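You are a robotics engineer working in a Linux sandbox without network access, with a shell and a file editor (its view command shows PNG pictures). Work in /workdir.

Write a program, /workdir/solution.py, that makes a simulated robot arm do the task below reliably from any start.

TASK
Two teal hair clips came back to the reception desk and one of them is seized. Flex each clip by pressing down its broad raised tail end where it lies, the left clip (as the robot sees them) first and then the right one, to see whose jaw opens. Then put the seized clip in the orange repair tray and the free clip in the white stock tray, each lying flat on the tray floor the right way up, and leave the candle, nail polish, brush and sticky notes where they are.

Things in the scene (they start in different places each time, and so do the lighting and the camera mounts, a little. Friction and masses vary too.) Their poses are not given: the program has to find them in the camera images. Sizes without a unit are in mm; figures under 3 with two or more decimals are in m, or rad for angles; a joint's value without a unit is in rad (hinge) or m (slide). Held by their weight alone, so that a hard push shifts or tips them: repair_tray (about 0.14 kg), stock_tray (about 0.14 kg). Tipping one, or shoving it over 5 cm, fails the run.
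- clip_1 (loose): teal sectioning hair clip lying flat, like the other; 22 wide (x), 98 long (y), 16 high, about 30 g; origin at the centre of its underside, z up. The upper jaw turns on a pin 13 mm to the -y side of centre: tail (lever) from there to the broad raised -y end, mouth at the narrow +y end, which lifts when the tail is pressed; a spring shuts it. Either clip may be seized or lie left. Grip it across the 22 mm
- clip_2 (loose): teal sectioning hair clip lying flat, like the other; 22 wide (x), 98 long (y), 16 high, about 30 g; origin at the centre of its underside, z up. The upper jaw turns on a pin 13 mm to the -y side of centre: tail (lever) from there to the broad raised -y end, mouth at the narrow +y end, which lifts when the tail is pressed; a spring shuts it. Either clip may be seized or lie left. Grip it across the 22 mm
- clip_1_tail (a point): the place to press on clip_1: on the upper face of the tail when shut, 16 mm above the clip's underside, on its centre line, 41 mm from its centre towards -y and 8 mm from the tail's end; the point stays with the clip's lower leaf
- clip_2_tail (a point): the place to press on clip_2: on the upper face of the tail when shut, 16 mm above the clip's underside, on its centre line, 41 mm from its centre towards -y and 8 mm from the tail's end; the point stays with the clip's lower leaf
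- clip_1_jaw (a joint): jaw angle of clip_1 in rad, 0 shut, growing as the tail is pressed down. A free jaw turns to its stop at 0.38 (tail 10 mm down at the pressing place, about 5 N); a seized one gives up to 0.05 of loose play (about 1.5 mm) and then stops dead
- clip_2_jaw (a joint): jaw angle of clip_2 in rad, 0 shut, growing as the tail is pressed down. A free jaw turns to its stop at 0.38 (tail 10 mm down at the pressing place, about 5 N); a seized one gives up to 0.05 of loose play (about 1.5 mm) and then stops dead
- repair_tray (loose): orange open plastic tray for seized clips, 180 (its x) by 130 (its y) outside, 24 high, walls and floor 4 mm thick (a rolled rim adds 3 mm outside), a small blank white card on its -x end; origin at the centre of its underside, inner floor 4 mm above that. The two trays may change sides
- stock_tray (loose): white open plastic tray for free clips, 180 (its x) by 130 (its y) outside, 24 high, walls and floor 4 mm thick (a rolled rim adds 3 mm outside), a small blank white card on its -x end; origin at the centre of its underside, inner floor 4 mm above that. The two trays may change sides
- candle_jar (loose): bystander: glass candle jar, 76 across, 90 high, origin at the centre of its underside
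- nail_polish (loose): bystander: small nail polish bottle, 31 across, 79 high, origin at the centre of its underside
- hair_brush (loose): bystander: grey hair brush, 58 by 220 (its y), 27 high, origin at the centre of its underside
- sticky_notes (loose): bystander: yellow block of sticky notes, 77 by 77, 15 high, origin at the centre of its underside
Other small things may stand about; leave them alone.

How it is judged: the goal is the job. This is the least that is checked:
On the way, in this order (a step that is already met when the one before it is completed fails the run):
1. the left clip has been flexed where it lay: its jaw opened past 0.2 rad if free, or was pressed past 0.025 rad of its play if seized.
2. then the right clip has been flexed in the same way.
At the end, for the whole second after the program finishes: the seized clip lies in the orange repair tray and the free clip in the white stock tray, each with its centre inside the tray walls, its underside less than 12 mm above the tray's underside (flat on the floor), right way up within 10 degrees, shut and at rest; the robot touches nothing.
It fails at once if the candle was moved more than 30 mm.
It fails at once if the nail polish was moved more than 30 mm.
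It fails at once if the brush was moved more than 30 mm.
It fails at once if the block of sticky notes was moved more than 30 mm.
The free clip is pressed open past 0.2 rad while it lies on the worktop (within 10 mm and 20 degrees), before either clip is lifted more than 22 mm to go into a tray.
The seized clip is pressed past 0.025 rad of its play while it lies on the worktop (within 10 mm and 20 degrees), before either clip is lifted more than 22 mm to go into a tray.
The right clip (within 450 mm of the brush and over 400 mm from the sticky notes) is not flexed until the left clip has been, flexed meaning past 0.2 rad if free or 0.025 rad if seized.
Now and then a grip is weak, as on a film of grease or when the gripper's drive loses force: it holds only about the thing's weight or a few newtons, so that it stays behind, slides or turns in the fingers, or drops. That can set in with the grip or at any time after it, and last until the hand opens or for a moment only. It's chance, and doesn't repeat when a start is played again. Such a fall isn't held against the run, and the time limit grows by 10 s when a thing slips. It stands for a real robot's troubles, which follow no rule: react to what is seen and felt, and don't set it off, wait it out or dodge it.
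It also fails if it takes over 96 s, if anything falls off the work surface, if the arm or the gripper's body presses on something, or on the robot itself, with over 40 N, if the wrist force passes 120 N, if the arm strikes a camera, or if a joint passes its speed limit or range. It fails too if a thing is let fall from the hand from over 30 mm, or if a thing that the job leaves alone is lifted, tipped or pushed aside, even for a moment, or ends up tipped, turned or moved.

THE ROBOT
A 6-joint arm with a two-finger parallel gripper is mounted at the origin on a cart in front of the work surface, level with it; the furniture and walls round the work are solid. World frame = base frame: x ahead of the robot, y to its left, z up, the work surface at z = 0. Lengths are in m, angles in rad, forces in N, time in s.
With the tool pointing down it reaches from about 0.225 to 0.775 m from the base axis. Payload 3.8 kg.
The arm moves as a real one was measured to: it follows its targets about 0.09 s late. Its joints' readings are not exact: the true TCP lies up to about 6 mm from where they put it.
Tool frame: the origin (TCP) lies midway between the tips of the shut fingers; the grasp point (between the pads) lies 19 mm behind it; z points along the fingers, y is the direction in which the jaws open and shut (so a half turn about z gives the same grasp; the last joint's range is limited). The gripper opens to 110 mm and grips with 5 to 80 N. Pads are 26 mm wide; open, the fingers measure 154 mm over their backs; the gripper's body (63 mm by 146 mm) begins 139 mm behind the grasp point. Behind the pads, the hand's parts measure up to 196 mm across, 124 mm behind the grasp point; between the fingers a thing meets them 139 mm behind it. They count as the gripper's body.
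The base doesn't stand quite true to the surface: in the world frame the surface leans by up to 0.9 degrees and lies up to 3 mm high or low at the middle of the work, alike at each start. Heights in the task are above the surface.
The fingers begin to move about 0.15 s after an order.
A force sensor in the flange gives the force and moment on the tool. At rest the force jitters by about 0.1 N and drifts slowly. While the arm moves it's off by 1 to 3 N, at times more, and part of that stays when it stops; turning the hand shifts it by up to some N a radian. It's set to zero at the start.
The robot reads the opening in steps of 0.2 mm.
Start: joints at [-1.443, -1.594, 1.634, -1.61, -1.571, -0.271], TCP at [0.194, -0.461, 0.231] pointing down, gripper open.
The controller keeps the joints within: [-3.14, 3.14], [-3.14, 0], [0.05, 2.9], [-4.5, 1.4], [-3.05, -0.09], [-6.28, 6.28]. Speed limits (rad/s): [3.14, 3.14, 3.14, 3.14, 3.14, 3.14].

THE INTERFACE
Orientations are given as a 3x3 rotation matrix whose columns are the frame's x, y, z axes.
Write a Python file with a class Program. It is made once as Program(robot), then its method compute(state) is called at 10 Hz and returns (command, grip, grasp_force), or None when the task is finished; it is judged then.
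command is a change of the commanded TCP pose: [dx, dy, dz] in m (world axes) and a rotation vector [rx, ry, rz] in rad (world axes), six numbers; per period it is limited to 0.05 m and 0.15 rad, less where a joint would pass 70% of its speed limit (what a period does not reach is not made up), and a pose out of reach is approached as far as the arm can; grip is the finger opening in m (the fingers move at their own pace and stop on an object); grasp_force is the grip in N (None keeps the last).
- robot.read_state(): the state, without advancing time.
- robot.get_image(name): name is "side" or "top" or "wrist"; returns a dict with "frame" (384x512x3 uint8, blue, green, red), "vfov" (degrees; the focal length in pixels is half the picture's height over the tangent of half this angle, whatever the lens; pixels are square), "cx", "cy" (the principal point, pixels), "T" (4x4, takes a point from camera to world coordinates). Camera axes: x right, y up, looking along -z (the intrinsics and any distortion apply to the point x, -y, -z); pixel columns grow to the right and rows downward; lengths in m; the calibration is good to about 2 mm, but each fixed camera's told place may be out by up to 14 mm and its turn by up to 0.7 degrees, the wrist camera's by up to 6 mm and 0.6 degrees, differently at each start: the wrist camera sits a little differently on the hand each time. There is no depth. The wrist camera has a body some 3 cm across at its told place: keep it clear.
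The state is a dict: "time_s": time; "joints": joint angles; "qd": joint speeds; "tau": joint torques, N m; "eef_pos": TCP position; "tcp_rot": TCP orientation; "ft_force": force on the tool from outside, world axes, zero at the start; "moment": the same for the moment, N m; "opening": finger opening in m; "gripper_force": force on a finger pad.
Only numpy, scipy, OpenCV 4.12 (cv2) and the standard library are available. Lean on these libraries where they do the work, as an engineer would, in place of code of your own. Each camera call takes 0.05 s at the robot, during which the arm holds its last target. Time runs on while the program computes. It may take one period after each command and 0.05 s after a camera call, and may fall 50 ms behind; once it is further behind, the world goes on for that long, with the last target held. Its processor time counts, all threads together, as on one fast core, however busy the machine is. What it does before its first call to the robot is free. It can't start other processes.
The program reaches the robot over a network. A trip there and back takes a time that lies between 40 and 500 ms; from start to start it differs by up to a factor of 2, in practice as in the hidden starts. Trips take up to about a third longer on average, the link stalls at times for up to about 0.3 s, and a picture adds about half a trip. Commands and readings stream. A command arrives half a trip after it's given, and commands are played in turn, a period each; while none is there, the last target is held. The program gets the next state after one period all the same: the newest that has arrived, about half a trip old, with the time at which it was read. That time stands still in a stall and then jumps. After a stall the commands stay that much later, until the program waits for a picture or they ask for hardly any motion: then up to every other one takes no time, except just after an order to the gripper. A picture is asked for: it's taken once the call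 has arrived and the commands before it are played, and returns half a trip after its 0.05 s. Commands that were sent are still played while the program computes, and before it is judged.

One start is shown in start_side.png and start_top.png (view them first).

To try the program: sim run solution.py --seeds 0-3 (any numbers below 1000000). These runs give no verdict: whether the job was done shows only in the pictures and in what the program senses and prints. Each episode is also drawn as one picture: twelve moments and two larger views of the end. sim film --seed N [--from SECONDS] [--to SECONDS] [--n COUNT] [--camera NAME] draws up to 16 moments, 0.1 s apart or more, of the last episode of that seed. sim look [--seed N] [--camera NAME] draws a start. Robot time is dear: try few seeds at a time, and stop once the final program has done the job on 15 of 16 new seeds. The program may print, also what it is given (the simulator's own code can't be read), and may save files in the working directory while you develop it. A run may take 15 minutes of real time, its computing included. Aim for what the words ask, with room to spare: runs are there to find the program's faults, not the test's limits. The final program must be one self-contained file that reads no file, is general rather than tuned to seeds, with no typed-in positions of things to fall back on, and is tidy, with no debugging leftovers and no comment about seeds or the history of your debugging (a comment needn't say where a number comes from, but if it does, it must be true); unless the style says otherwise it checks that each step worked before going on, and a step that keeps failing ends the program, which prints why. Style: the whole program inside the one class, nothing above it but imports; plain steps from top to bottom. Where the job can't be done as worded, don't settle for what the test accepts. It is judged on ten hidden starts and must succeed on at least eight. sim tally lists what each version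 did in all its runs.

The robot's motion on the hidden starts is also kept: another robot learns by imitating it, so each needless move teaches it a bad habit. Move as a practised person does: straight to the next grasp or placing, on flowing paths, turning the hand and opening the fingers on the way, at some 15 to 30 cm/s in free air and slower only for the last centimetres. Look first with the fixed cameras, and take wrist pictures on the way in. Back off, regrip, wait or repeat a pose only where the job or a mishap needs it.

```bash
cd /workdir; ls -la; sim --help; nproc; python3 -c "import sys;print(sys.version)"
```

View /workdir/start_side.png

View /workdir/start_top.png

```text
total 508
drwxr-xr-x  3 agent agent   4096 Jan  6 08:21 .
drwxr-xr-x 23 root  root    4096 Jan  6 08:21 ..
drwxr-xr-x  2 agent agent   4096 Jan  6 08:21 pics
-rw-r--r--  1 agent agent 268708 Jan  1  1970 start_side.png
-rw-r--r--  1 agent agent 236536 Jan  1  1970 start_top.png
usage: sim [-h] {run,look,film,tally} ...

positional arguments:
  {run,look,film,tally}

options:
  -h, --help            show this help message and exit
4
3.13.15 (main, Aug  5 2026, 12:25:43) [GCC 15.3.0]
```

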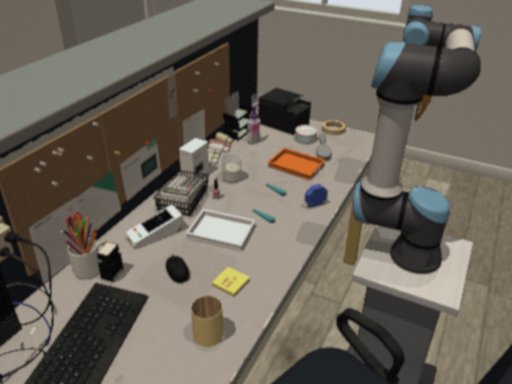

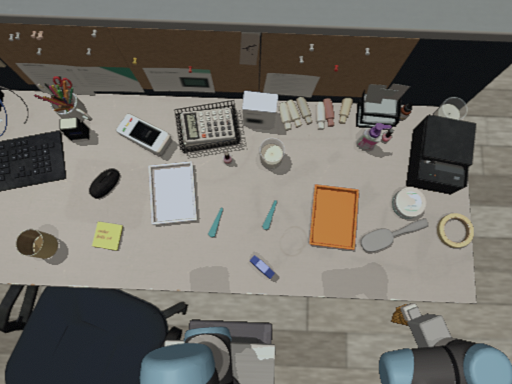

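```bash
cd /workdir; for c in run look film tally; do sim $c --help; done; ls pics; for s in 1 2 3; do sim look --seed $s; done; ls pics
```

```text
usage: sim run [-h] [--seeds SEEDS] [--film] program

positional arguments:
  program

options:
  -h, --help     show this help message and exit
  --seeds SEEDS
  --film
usage: sim look [-h] [--seed SEED] [--camera CAMERA]

options:
  -h, --help       show this help message and exit
  --seed SEED
  --camera CAMERA
usage: sim film [-h] [--seed SEED] [--from START] [--to STOP] [--n N]
                [--camera CAMERA]

options:
  -h, --help       show this help message and exit
  --seed SEED
  --from START
  --to STOP
  --n N
  --camera CAMERA
usage: sim tally [-h] [program]

positional arguments:
  program

options:
  -h, --help  show this help message and exit
picture: /workdir/pics/look_1.png
picture: /workdir/pics/look_2.png
picture: /workdir/pics/look_3.png
look_1.png
look_2.png
look_3.png
```

View /workdir/pics/look_1.png

View /workdir/pics/look_2.png

View /workdir/pics/look_3.png

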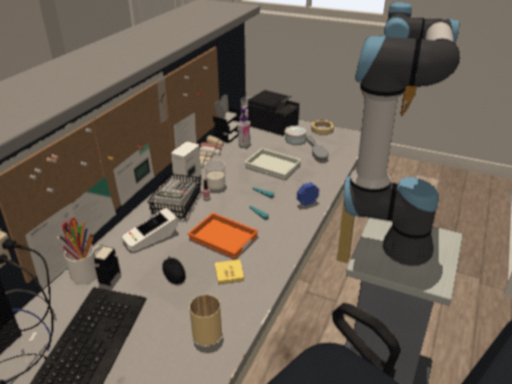

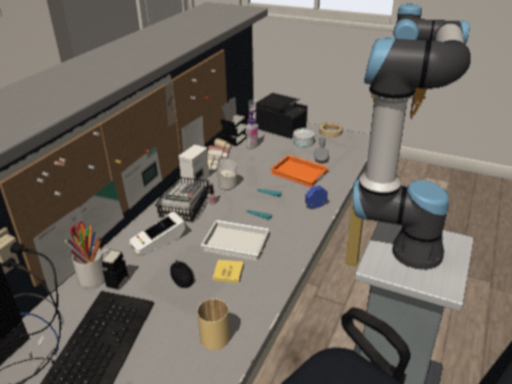

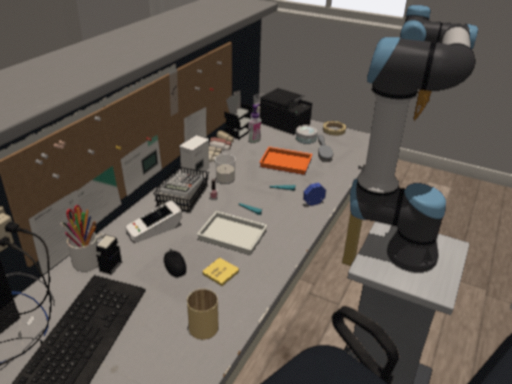

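```bash
cd /workdir; mkdir -p d; cat > probe.py <<'E'
import numpy as np, cv2, pickle, time
class Program:
    def __init__(s, robot):
        s.r=robot
    def compute(s, st):
        o={'st':st}
        for n in ('top','side','wrist'):
            o[n]=s.r.get_image(n); print(n,s.r.read_state()['time_s'],{k:v for k,v in o[n].items() if k!='frame'})
        print(st)
        pickle.dump(o,open('/workdir/d/start_%d.pkl'%int(time.time()*1000),'wb'))
        return None
E
sim run probe.py --seeds 0-5; ls d pics
```

```text
seed 0: ran (1.97 s)
  peaks (forces smoothed over 0.04 s; joint_speed as a share of its limit): {'wrist_N': 0.03, 'joint_speed': 0.0}
  printed:
    top 0.1667 {'vfov': 46.82620806776748, 'cx': 252.06175876147245, 'cy': 191.640501188763, 'T': array([[-0.0102079 ,  0.97684608, -0.21369962,  0.31536722],
           [-0.99989472, -0.00776746,  0.01225653, -0.05080096],
           [ 0.01031284,  0.21380224,  0.97682253,  1.33252977],
           [ 0.        ,  0.        ,  0.        ,  1.        ]])}
    side 0.3833 {'vfov': 42.46287294744066, 'cx': 253.39860600698663, 'cy': 183.98305056827837, 'T': array([[-0.9026697 ,  0.2141472 , -0.37326718, -0.09422848],
           [-0.43010026, -0.47754021,  0.76613909,  1.27247597],
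           [-0.01418355,  0.85211286,  0.52316585,  0.96193201],
           [ 0.        ,  0.        ,  0.        ,  1.        ]])}
    wrist 0.6 {'vfov': 51.19022190413595, 'cx': 254.13115796139712, 'cy': 193.06584014773892, 'T': array([[-9.21692941e-01,  3.78383981e-01,  8.54850026e-02,
             2.16830171e-01],
           [-3.87920034e-01, -8.99268271e-01, -2.02075788e-01,
            -5.29502422e-01],
           [ 4.11709324e-04, -2.19413173e-01,  9.75631944e-01,
             4.51881875e-01],
           [ 0.00000000e+00,  0.00000000e+00,  0.00000000e+00,
             1.00000000e+00]])}
    {'time_s': 0.0, 'joints': array([-1.443312, -1.594308,  1.633824, -1.610292, -1.5708  , -0.27132 ]), 'qd': array([ 6.41578751e-04, -5.46017250e-04, -1.21838177e-03, -5.42104368e-04,
           -1.45136681e-03, -5.60019564e-05]), 'tau': array([-2.18456783e-02, -2.41243035e+01, -2.44999790e+01, -2.77655287e+00,
           -2.85085668e-02,  2.73036558e-03]), 'eef_pos': array([ 0.19415375, -0.46074998,  0.23109426]), 'tcp_rot': array([[-3.88316776e-01,  9.21525953e-01, -6.22773084e-06],
           [ 9.21525952e-01,  3.88316776e-01,  1.96948317e-05],
           [ 2.05676309e-05,  1.90881796e-06, -1.00000000e+00]]), 'ft_force': array([0., 0., 0.]), 'moment': array([-3.64793986e-05, -5.13276792e-04,  3.10486469e-04]), 'gripper_force': 0.0, 'opening': 0.11055}
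seed 1: ran (2.04 s)
  peaks (forces smoothed over 0.04 s; joint_speed as a share of its limit): {'wrist_N': 0.03, 'joint_speed': 0.0}
  printed:
    top 0.1917 {'vfov': 46.82620806776748, 'cx': 252.06175876147245, 'cy': 191.640501188763, 'T': array([[-0.01875056,  0.9815213 , -0.19043203,  0.30536307],
           [-0.99979322, -0.01690765,  0.01129781, -0.05858055],
           [ 0.00786928,  0.1906045 ,  0.98163537,  1.32166603],
           [ 0.        ,  0.        ,  0.        ,  1.        ]])}
    side 0.4083 {'vfov': 42.46287294744066, 'cx': 253.39860600698663, 'cy': 183.98305056827837, 'T': array([[-0.90942516,  0.21370212, -0.35675943, -0.07667725],
           [-0.41577573, -0.48525788,  0.76919135,  1.27687916],
           [-0.0087425 ,  0.84785388,  0.53015787,  0.98623848],
           [ 0.        ,  0.        ,  0.        ,  1.        ]])}
    wrist 0.6333 {'vfov': 51.19022190413595, 'cx': 254.13115796139712, 'cy': 193.06584014773892, 'T': array([[-9.21692932e-01,  3.78384045e-01,  8.54848165e-02,
             2.16833155e-01],
           [-3.87920056e-01, -8.99268257e-01, -2.02075805e-01,
            -5.29501502e-01],
           [ 4.11521439e-04, -2.19413116e-01,  9.75631957e-01,
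             4.51882556e-01],
           [ 0.00000000e+00,  0.00000000e+00,  0.00000000e+00,
             1.00000000e+00]])}
    {'time_s': 0.0, 'joints': array([-1.4433  , -1.594296,  1.6338  , -1.610304, -1.5708  , -0.271296]), 'qd': array([-2.97225779e-04,  1.15774469e-04, -1.01815094e-03, -3.35897719e-05,
            1.16103316e-03,  1.12855377e-03]), 'tau': array([-2.03568804e-02, -2.41333062e+01, -2.44965811e+01, -2.77553330e+00,
           -2.09219843e-02,  6.37751316e-03]), 'eef_pos': array([ 0.194161  , -0.46076102,  0.23110148]), 'tcp_rot': array([[-3.88305718e-01,  9.21530612e-01, -3.17633857e-06],
           [ 9.21530612e-01,  3.88305718e-01, -4.11044338e-06],
           [-2.55450898e-06, -4.52320189e-06, -1.00000000e+00]]), 'ft_force': array([0., 0., 0.]), 'moment': array([0.00594917, 0.00396588, 0.00224171]), 'gripper_force': 0.0, 'opening': 0.11055}
seed 2: ran (2.31 s)
  peaks (forces smoothed over 0.04 s; joint_speed as a share of its limit): {'wrist_N': 0.03, 'joint_speed': 0.0}
  printed:
    top 0.275 {'vfov': 46.82620806776748, 'cx': 252.06175876147245, 'cy': 191.640501188763, 'T': array([[-2.56248354e-02,  9.76789414e-01, -2.12663605e-01,
             2.98251279e-01],
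           [-9.99671622e-01, -2.50653868e-02,  5.32679897e-03,
            -6.95513795e-02],
           [-1.27334669e-04,  2.12730269e-01,  9.77110954e-01,
             1.35951246e+00],
           [ 0.00000000e+00,  0.00000000e+00,  0.00000000e+00,
             1.00000000e+00]])}
    side 0.6 {'vfov': 42.46287294744066, 'cx': 253.39860600698663, 'cy': 183.98305056827837, 'T': array([[-0.9002625 ,  0.20441257, -0.38437343, -0.06934868],
           [-0.43409756, -0.48835128,  0.75701541,  1.27672018],
           [-0.03296579,  0.84836815,  0.52837934,  0.98281861],
           [ 0.        ,  0.        ,  0.        ,  1.        ]])}
    wrist 0.9167 {'vfov': 51.19022190413595, 'cx': 254.13115796139712, 'cy': 193.06584014773892, 'T': array([[-9.21692957e-01,  3.78383989e-01,  8.54847900e-02,
             2.16833036e-01],
           [-3.87919996e-01, -8.99268295e-01, -2.02075755e-01,
            -5.29498688e-01],
           [ 4.11530971e-04, -2.19413060e-01,  9.75631970e-01,
             4.51884541e-01],
           [ 0.00000000e+00,  0.00000000e+00,  0.00000000e+00,
             1.00000000e+00]])}
    {'time_s': 0.0, 'joints': array([-1.443276, -1.594296,  1.633812, -1.610292, -1.570812, -0.271284]), 'qd': array([-0.00046652, -0.00073184,  0.00100445,  0.00051273,  0.00050322,
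           -0.00105424]), 'tau': array([-2.18210148e-02, -2.41393580e+01, -2.45002473e+01, -2.77668974e+00,
           -2.78856066e-02, -4.96123671e-03]), 'eef_pos': array([ 0.19416693, -0.46074857,  0.23109438]), 'tcp_rot': array([[-3.88316776e-01,  9.21525952e-01, -1.81310034e-05],
           [ 9.21525952e-01,  3.88316776e-01,  1.81685075e-05],
           [ 2.37833240e-05, -9.65305390e-06, -1.00000000e+00]]), 'ft_force': array([0., 0., 0.]), 'moment': array([-9.13265074e-05,  8.64284409e-04,  6.51751213e-04]), 'gripper_force': 0.0, 'opening': 0.11055}
seed 3: ran (1.99 s)
  peaks (forces smoothed over 0.04 s; joint_speed as a share of its limit): {'wrist_N': 0.03, 'joint_speed': 0.0}
  printed:
    top 0.1667 {'vfov': 46.82620806776748, 'cx': 252.06175876147245, 'cy': 191.640501188763, 'T': array([[-0.01201937,  0.98031585, -0.19706943,  0.31264096],
           [-0.99988525, -0.0099658 ,  0.01140898, -0.06954665],
           [ 0.00922045,  0.19718394,  0.98032315,  1.35289191],
           [ 0.        ,  0.        ,  0.        ,  1.        ]])}
    side 0.375 {'vfov': 42.46287294744066, 'cx': 253.39860600698663, 'cy': 183.98305056827837, 'T': array([[-0.88731622,  0.25703896, -0.38288496, -0.09498962],
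           [-0.46067915, -0.45608535,  0.7614203 ,  1.27781509],
           [ 0.02108647,  0.8520077 ,  0.52310442,  0.98063206],
           [ 0.        ,  0.        ,  0.        ,  1.        ]])}
    wrist 0.6333 {'vfov': 51.19022190413595, 'cx': 254.13115796139712, 'cy': 193.06584014773892, 'T': array([[-9.21692940e-01,  3.78384020e-01,  8.54848460e-02,
             2.16831118e-01],
           [-3.87920038e-01, -8.99268249e-01, -2.02075879e-01,
            -5.29502043e-01],
           [ 4.11524263e-04, -2.19413196e-01,  9.75631939e-01,
             4.51882065e-01],
           [ 0.00000000e+00,  0.00000000e+00,  0.00000000e+00,
             1.00000000e+00]])}
    {'time_s': 0.0, 'joints': array([-1.443288, -1.594296,  1.6338  , -1.610304, -1.570776, -0.271296]), 'qd': array([-0.0006901 ,  0.00055477,  0.00028971,  0.00078297, -0.00058758,
           -0.00073543]), 'tau': array([-2.75671687e-02, -2.41495255e+01, -2.45017940e+01, -2.76898738e+00,
           -2.46458739e-02, -1.00036472e-03]), 'eef_pos': array([ 0.19417465, -0.46075764,  0.23110148]), 'tcp_rot': array([[-3.88316776e-01,  9.21525952e-01,  2.06288745e-05],
           [ 9.21525953e-01,  3.88316776e-01, -1.05856723e-06],
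           [-8.98603520e-06,  1.85989838e-05, -1.00000000e+00]]), 'ft_force': array([0., 0., 0.]), 'moment': array([-0.00468345,  0.00073356,  0.00357031]), 'gripper_force': 0.0, 'opening': 0.11055}
seed 4: ran (2.37 s)
  peaks (forces smoothed over 0.04 s; joint_speed as a share of its limit): {'wrist_N': 0.03, 'joint_speed': 0.0}
  printed:
    top 0.2583 {'vfov': 46.82620806776748, 'cx': 252.06175876147245, 'cy': 191.640501188763, 'T': array([[-0.07809228,  0.9733874 , -0.2154497 ,  0.30926572],
           [-0.99694389, -0.0757885 ,  0.01894667, -0.06160419],
           [ 0.00211385,  0.21627085,  0.97633112,  1.31483781],
           [ 0.        ,  0.        ,  0.        ,  1.        ]])}
    side 0.6667 {'vfov': 42.46287294744066, 'cx': 253.39860600698663, 'cy': 183.98305056827837, 'T': array([[-0.88997408,  0.25362391, -0.37897368, -0.08803747],
           [-0.45559171, -0.45889464,  0.76279218,  1.2754025 ],
           [ 0.01955335,  0.85152253,  0.52395329,  0.98691955],
           [ 0.        ,  0.        ,  0.        ,  1.        ]])}
    wrist 0.9833 {'vfov': 51.19022190413595, 'cx': 254.13115796139712, 'cy': 193.06584014773892, 'T': array([[-9.21692963e-01,  3.78383955e-01,  8.54848750e-02,
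             2.16834362e-01],
           [-3.87919982e-01, -8.99268284e-01, -2.02075829e-01,
            -5.29501655e-01],
           [ 4.11585512e-04, -2.19413161e-01,  9.75631947e-01,
             4.51882512e-01],
           [ 0.00000000e+00,  0.00000000e+00,  0.00000000e+00,
             1.00000000e+00]])}
    {'time_s': 0.0, 'joints': array([-1.4433  , -1.594296,  1.633812, -1.610292, -1.5708  , -0.271296]), 'qd': array([-0.00018567,  0.00019793, -0.000245  , -0.00058307, -0.00094598,
            0.00026693]), 'tau': array([-2.30183244e-02, -2.41446848e+01, -2.45018248e+01, -2.77396716e+00,
           -3.40254655e-02, -3.77274876e-03]), 'eef_pos': array([ 0.19415993, -0.46075271,  0.23109438]), 'tcp_rot': array([[-3.88305718e-01,  9.21530612e-01, -6.22796717e-06],
           [ 9.21530612e-01,  3.88305718e-01,  1.96947570e-05],
           [ 2.05676767e-05,  1.90832434e-06, -1.00000000e+00]]), 'ft_force': array([0., 0., 0.]), 'moment': array([ 0.00083081, -0.00155389,  0.00727143]), 'gripper_force': 0.0, 'opening': 0.11055}
seed 5: ran (2.53 s)
  peaks (forces smoothed over 0.04 s; joint_speed as a share of its limit): {'wrist_N': 0.03, 'joint_speed': 0.0}
  printed:
    top 0.4083 {'vfov': 46.82620806776748, 'cx': 252.06175876147245, 'cy': 191.640501188763, 'T': array([[-0.04217844,  0.9740504 , -0.22236634,  0.28585989],
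           [-0.99909175, -0.03977102,  0.01529528, -0.06254561],
           [ 0.00605464,  0.2228095 ,  0.9748432 ,  1.34696382],
           [ 0.        ,  0.        ,  0.        ,  1.        ]])}
    side 0.7917 {'vfov': 42.46287294744066, 'cx': 253.39860600698663, 'cy': 183.98305056827837, 'T': array([[-0.90564583,  0.20622542, -0.37050872, -0.07002208],
           [-0.42315422, -0.49582431,  0.75835266,  1.26580471],
           [-0.02731564,  0.84358126,  0.53630637,  0.97673771],
           [ 0.        ,  0.        ,  0.        ,  1.        ]])}
    wrist 1.125 {'vfov': 51.19022190413595, 'cx': 254.13115796139712, 'cy': 193.06584014773892, 'T': array([[-9.21692958e-01,  3.78383963e-01,  8.54849017e-02,
             2.16831078e-01],
           [-3.87919995e-01, -8.99268272e-01, -2.02075857e-01,
            -5.29499408e-01],
           [ 4.11596269e-04, -2.19413197e-01,  9.75631939e-01,
             4.51883996e-01],
           [ 0.00000000e+00,  0.00000000e+00,  0.00000000e+00,
             1.00000000e+00]])}
    {'time_s': 0.0, 'joints': array([-1.443288, -1.594308,  1.6338  , -1.610316, -1.570788, -0.27132 ]), 'qd': array([ 3.31601941e-04,  1.30922711e-03, -5.20718477e-04, -1.18878283e-03,
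            9.90241515e-05, -7.73472720e-05]), 'tau': array([-2.23392324e-02, -2.41572678e+01, -2.45087013e+01, -2.77080282e+00,
           -3.58681173e-02,  3.18047576e-03]), 'eef_pos': array([ 0.194171  , -0.46076142,  0.23110846]), 'tcp_rot': array([[-3.88338893e-01,  9.21516633e-01,  1.17782069e-05],
           [ 9.21516632e-01,  3.88338893e-01, -2.63896881e-05],
           [-2.88924723e-05,  6.05671299e-07, -1.00000000e+00]]), 'ft_force': array([0., 0., 0.]), 'moment': array([-0.00699796, -0.00246126, -0.00059702]), 'gripper_force': 0.0, 'opening': 0.11055}
6 run
d:
start_1799223773777.pkl
start_1799223773971.pkl
start_1799223774035.pkl
start_1799223774335.pkl
start_1799223778562.pkl
start_1799223778858.pkl

pics:
look_1.png
look_2.png
look_3.png
```

```bash
cd /workdir; cat > v.py <<'E'
import pickle,glob,cv2,numpy as np
fs=sorted(glob.glob('d/start_*'))
ims=[cv2.resize(pickle.load(open(f,'rb'))['top']['frame'][120:300,120:400],None,fx=2.5,fy=2.5,interpolation=cv2.INTER_CUBIC) for f in fs]
cv2.imwrite('pics/a.png',np.vstack([np.hstack(ims[i:i+2]) for i in (0,2,4)]))
o=pickle.load(open(fs[0],'rb'))
cv2.imwrite('pics/b.png',cv2.resize(o['wrist']['frame'],None,fx=2,fy=2))
st=o['st'];H=np.eye(4);H[:3,:3]=st['tcp_rot'];H[:3,3]=st['eef_pos']
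print(np.round(np.linalg.inv(H)@o['wrist']['T'],4))
E
python3 v.py
```

View /workdir/pics/a.png

View /workdir/pics/b.png

```text
[[ 4.000e-04 -9.756e-01 -2.194e-01 -7.210e-02]
 [-1.000e+00 -5.000e-04  3.000e-04 -5.800e-03]
 [-4.000e-04  2.194e-01 -9.756e-01 -2.208e-01]
 [ 0.000e+00  0.000e+00  0.000e+00  1.000e+00]]
```

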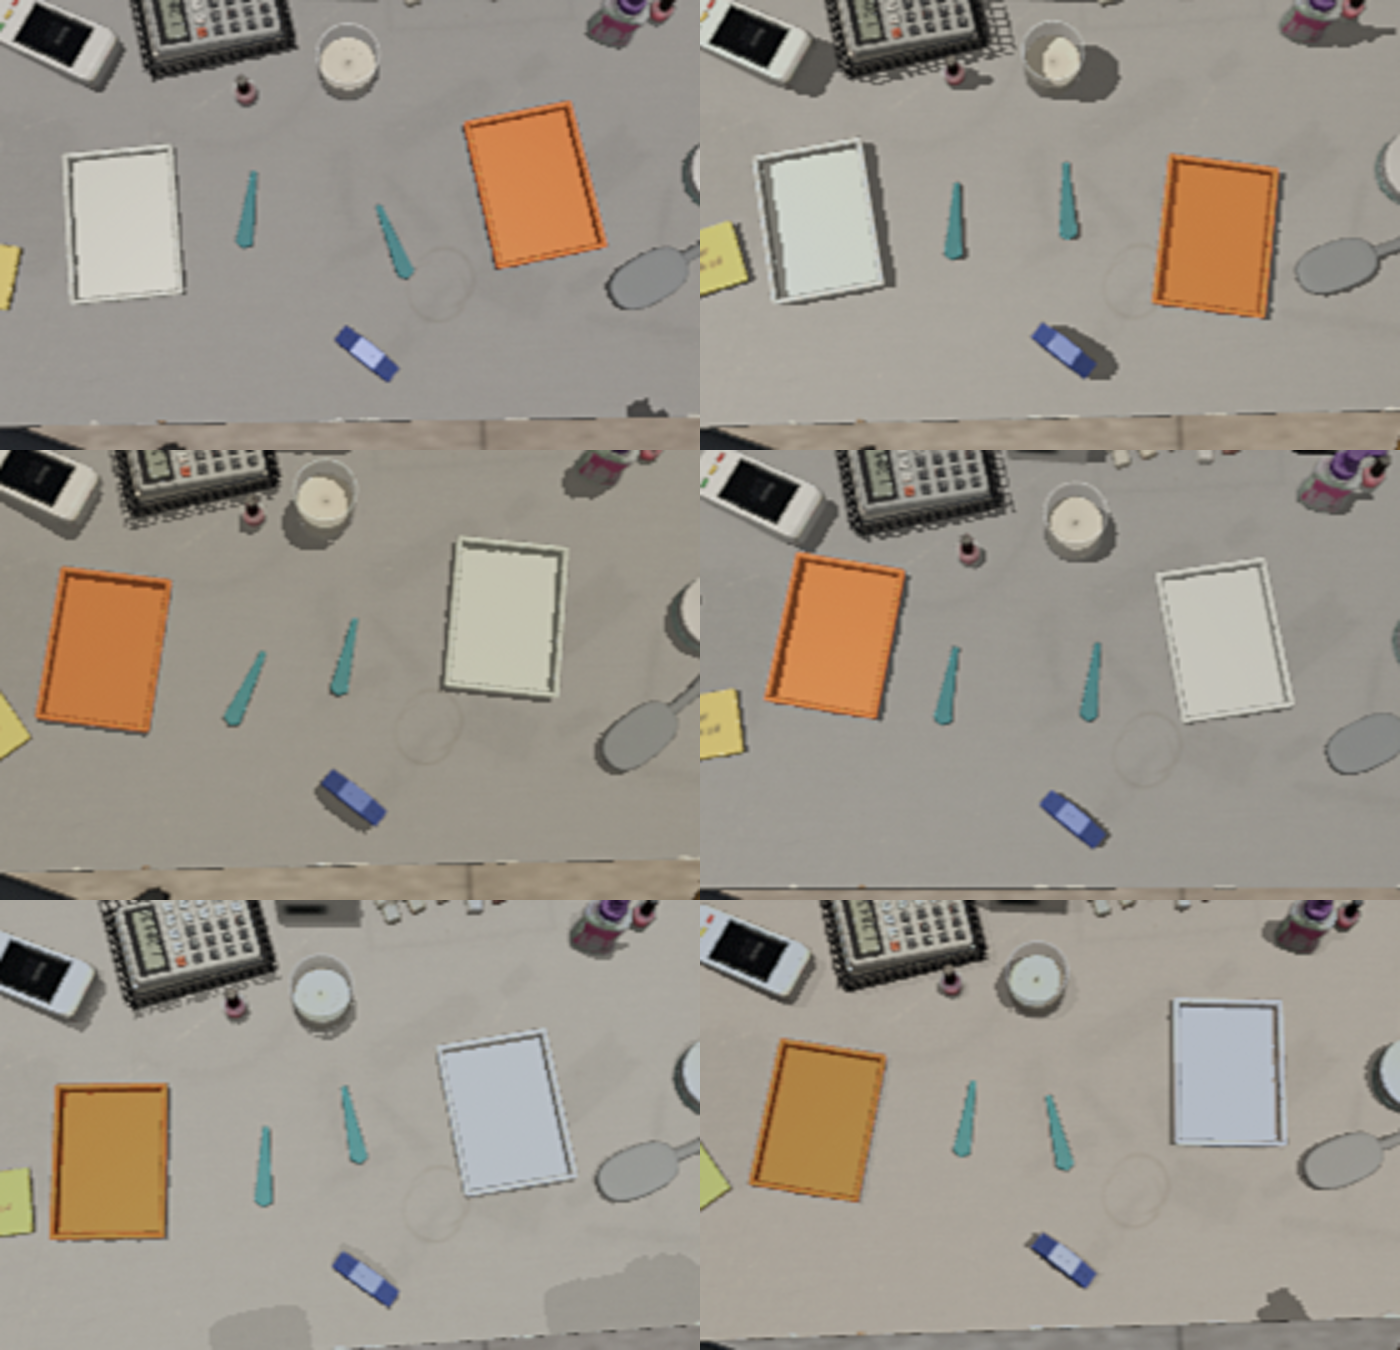

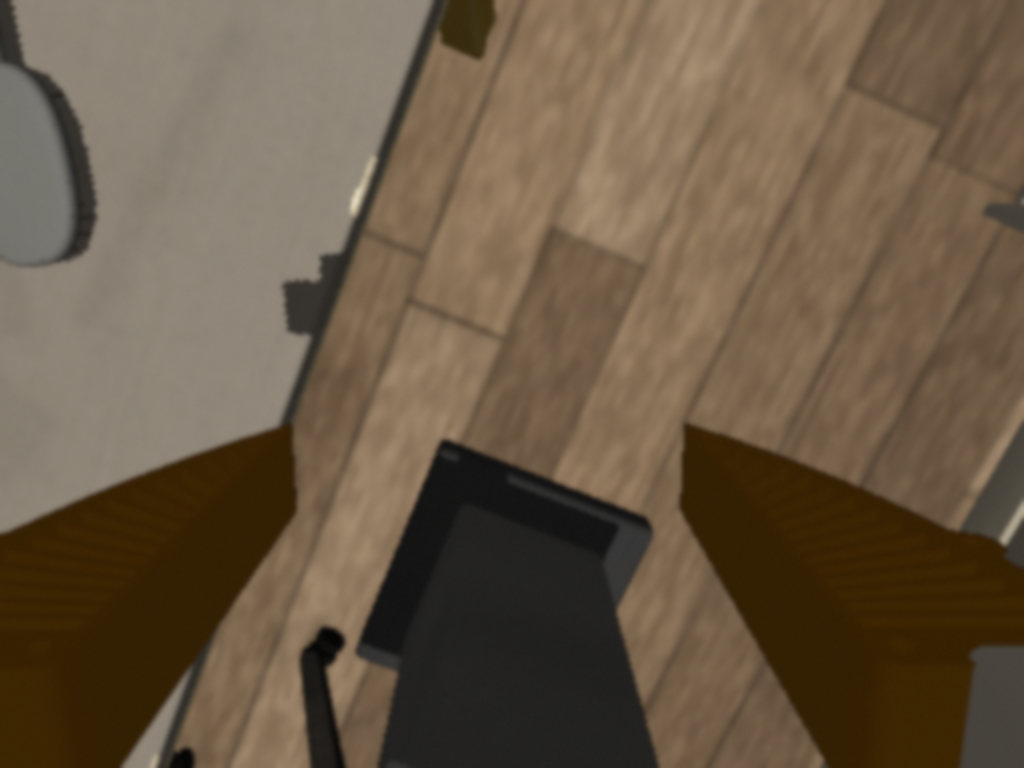

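```bash
cd /workdir; cat > probe2.py <<'E'
import numpy as np, cv2, pickle, time
from scipy.spatial.transform import Rotation as Rot
class Program:
    def __init__(s, robot):
        s.r=robot; s.g=s.run(); s.log=[]; s.ims=[]; s.grip=0.11; s.tag=''
    def compute(s, st):
        s.st=st
        c=next(s.g,None)
        if c is None:
            pickle.dump((s.log,s.ims),open('/workdir/d/p2_%d.pkl'%int(time.time()*1000),'wb')); return None
        s.log.append((s.tag,st,s.p.copy()))
        return c,s.grip,20
    def img(s,n):
        im=s.r.get_image(n); s.ims.append((n,s.tag,im,s.r.read_state())); return im
    def bp(s,im,uv,z):
        f=192/np.tan(np.radians(im['vfov'])/2)
        d=np.c_[(uv[:,0]-im['cx'])/f,-(uv[:,1]-im['cy'])/f,-np.ones(len(uv))]@im['T'][:3,:3].T
        o=im['T'][:3,3]; return o+d*((z-o[2])/d[:,2])[:,None]
    def clips(s,im):
        h=cv2.cvtColor(im['frame'],cv2.COLOR_BGR2HSV)
        m=cv2.inRange(h,(75,70,40),(100,255,255))
        n,l=cv2.connectedComponents(m); out=[]
        for i in range(1,n):
            v,u=np.nonzero(l==i)
            if len(u)<40: continue
            P=s.bp(im,np.c_[u,v],0.01)[:,:2]; c=P.mean(0)
            a=np.linalg.svd(P-c,full_matrices=False)[2][0]; t=(P-c)@a
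            if (t**3).mean()<0: a=-a;t=-t
            if .075<np.ptp(t)<.12 and .25<np.hypot(*c)<.75: out.append((c+a*(t.max()+t.min())/2,a)); print(out[-1],np.ptp(t))
        return sorted(out,key=lambda c:-c[0][1])
    def move(s,p,R,v=0.2):
        p=np.array(p);p0=s.p.copy(); rv=Rot.from_matrix(R@s.R.T).as_rotvec()
        n=int(max(np.linalg.norm(p-p0)/v*10,np.linalg.norm(rv)/0.06,3)); u=np.linspace(0,1,n+1);u=u*u*(3-2*u)
        for d in np.diff(u):
            s.p=s.p+d*(p-p0); yield np.r_[d*(p-p0),d*rv]
        s.R=R
    def wait(s,n):
        for i in range(n): yield np.zeros(6)
    def ori(s,a): return np.array([[-a[0],-a[1],0],[-a[1],a[0],0],[0,0,-1.]]).T
    def run(s):
        s.p=s.st['eef_pos'].copy(); s.R=s.st['tcp_rot'].copy()
        cl=s.clips(s.img('top')); s.img('wrist')
        for k,(c,a) in enumerate(cl):
            s.tag='go'; s.grip=0
            yield from s.move([*(c-a*.041),.09],s.ori(a)); yield from s.wait(3)
            c,a=min(s.clips(s.img('wrist')),key=lambda q:np.linalg.norm(q[0]-c))
            yield from s.move([*(c-a*.041),.028],s.ori(a),.1); yield from s.wait(4)
            s.img('wrist'); f0=s.st['ft_force'][2]; s.tag='press%d'%k
            while s.st['ft_force'][2]-f0<14 and s.p[2]>-.006:
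                s.p[2]-=.0007; yield np.array([0,0,-.0007,0,0,0])
            yield from s.wait(5); s.img('wrist'); s.img('side'); s.tag='up'
            yield from s.move(s.p+[0,0,.04],s.R,.1)
        s.grip=.045
        yield from s.move([*(c-a*.012),.04],s.R,.1); yield from s.wait(4); s.img('wrist')
        yield from s.move([*(c-a*.012),.006],s.R,.05); s.grip=0; s.tag='close'; yield from s.wait(12); s.img('wrist')
        s.tag='lift'
        yield from s.move([*(c-a*.012),.026],s.R,.05);yield from s.wait(4); s.img('wrist'); s.img('side')
E
sim run probe2.py --seeds 0-1; ls d pics
```

```text
seed 0: ran (21.17 s)
  peaks (forces smoothed over 0.04 s; joint_speed as a share of its limit): {'wrist_N': 29.98, 'joint_speed': 0.23}
  printed:
    (array([0.53671841, 0.03277695]), array([ 0.98565455, -0.16877534])) 0.09317491838218253
    (array([ 0.53983022, -0.14088731]), array([ 0.98999789, -0.14108216])) 0.09024446520824733
    (array([ 0.53250671, -0.14086498]), array([ 0.99425256, -0.10706004])) 0.09913025973609398
    (array([0.52750744, 0.03351803]), array([ 0.98806615, -0.15403014])) 0.0962731715924698
    (array([ 0.53164532, -0.14123807]), array([ 0.99068839, -0.13614889])) 0.09678852076628522
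    (array([0.52347433, 0.03443324]), array([ 0.98361618, -0.18027536])) 0.10103078395659987
seed 1: ran (21.64 s)
  peaks (forces smoothed over 0.04 s; joint_speed as a share of its limit): {'wrist_N': 36.91, 'joint_speed': 0.3}
  printed:
    (array([ 0.52666951, -0.09072905]), array([ 0.97207978, -0.23465061])) 0.09137977408866957
    (array([0.49124077, 0.02835266]), array([ 0.90424182, -0.42702076])) 0.0921956839012552
    (array([0.50268807, 0.01774923]), array([ 0.90893832, -0.41693061])) 0.0979688223644522
    (array([ 0.53730949, -0.10384818]), array([ 0.97305794, -0.23056072])) 0.09815610767358818
    (array([0.50045299, 0.01698492]), array([ 0.89428056, -0.44750674])) 0.10138803181790843
seed 0 drawn, picture: /workdir/pics/film_8_0.png
seed 1 drawn, picture: /workdir/pics/film_8_1.png
2 run
d:
p2_1799223857582.pkl
p2_1799223859484.pkl
start_1799223773777.pkl
start_1799223773971.pkl
start_1799223774035.pkl
start_1799223774335.pkl
start_1799223778562.pkl
start_1799223778858.pkl

pics:
a.png
b.png
film_8_0.png
film_8_1.png
look_1.png
look_2.png
look_3.png
```

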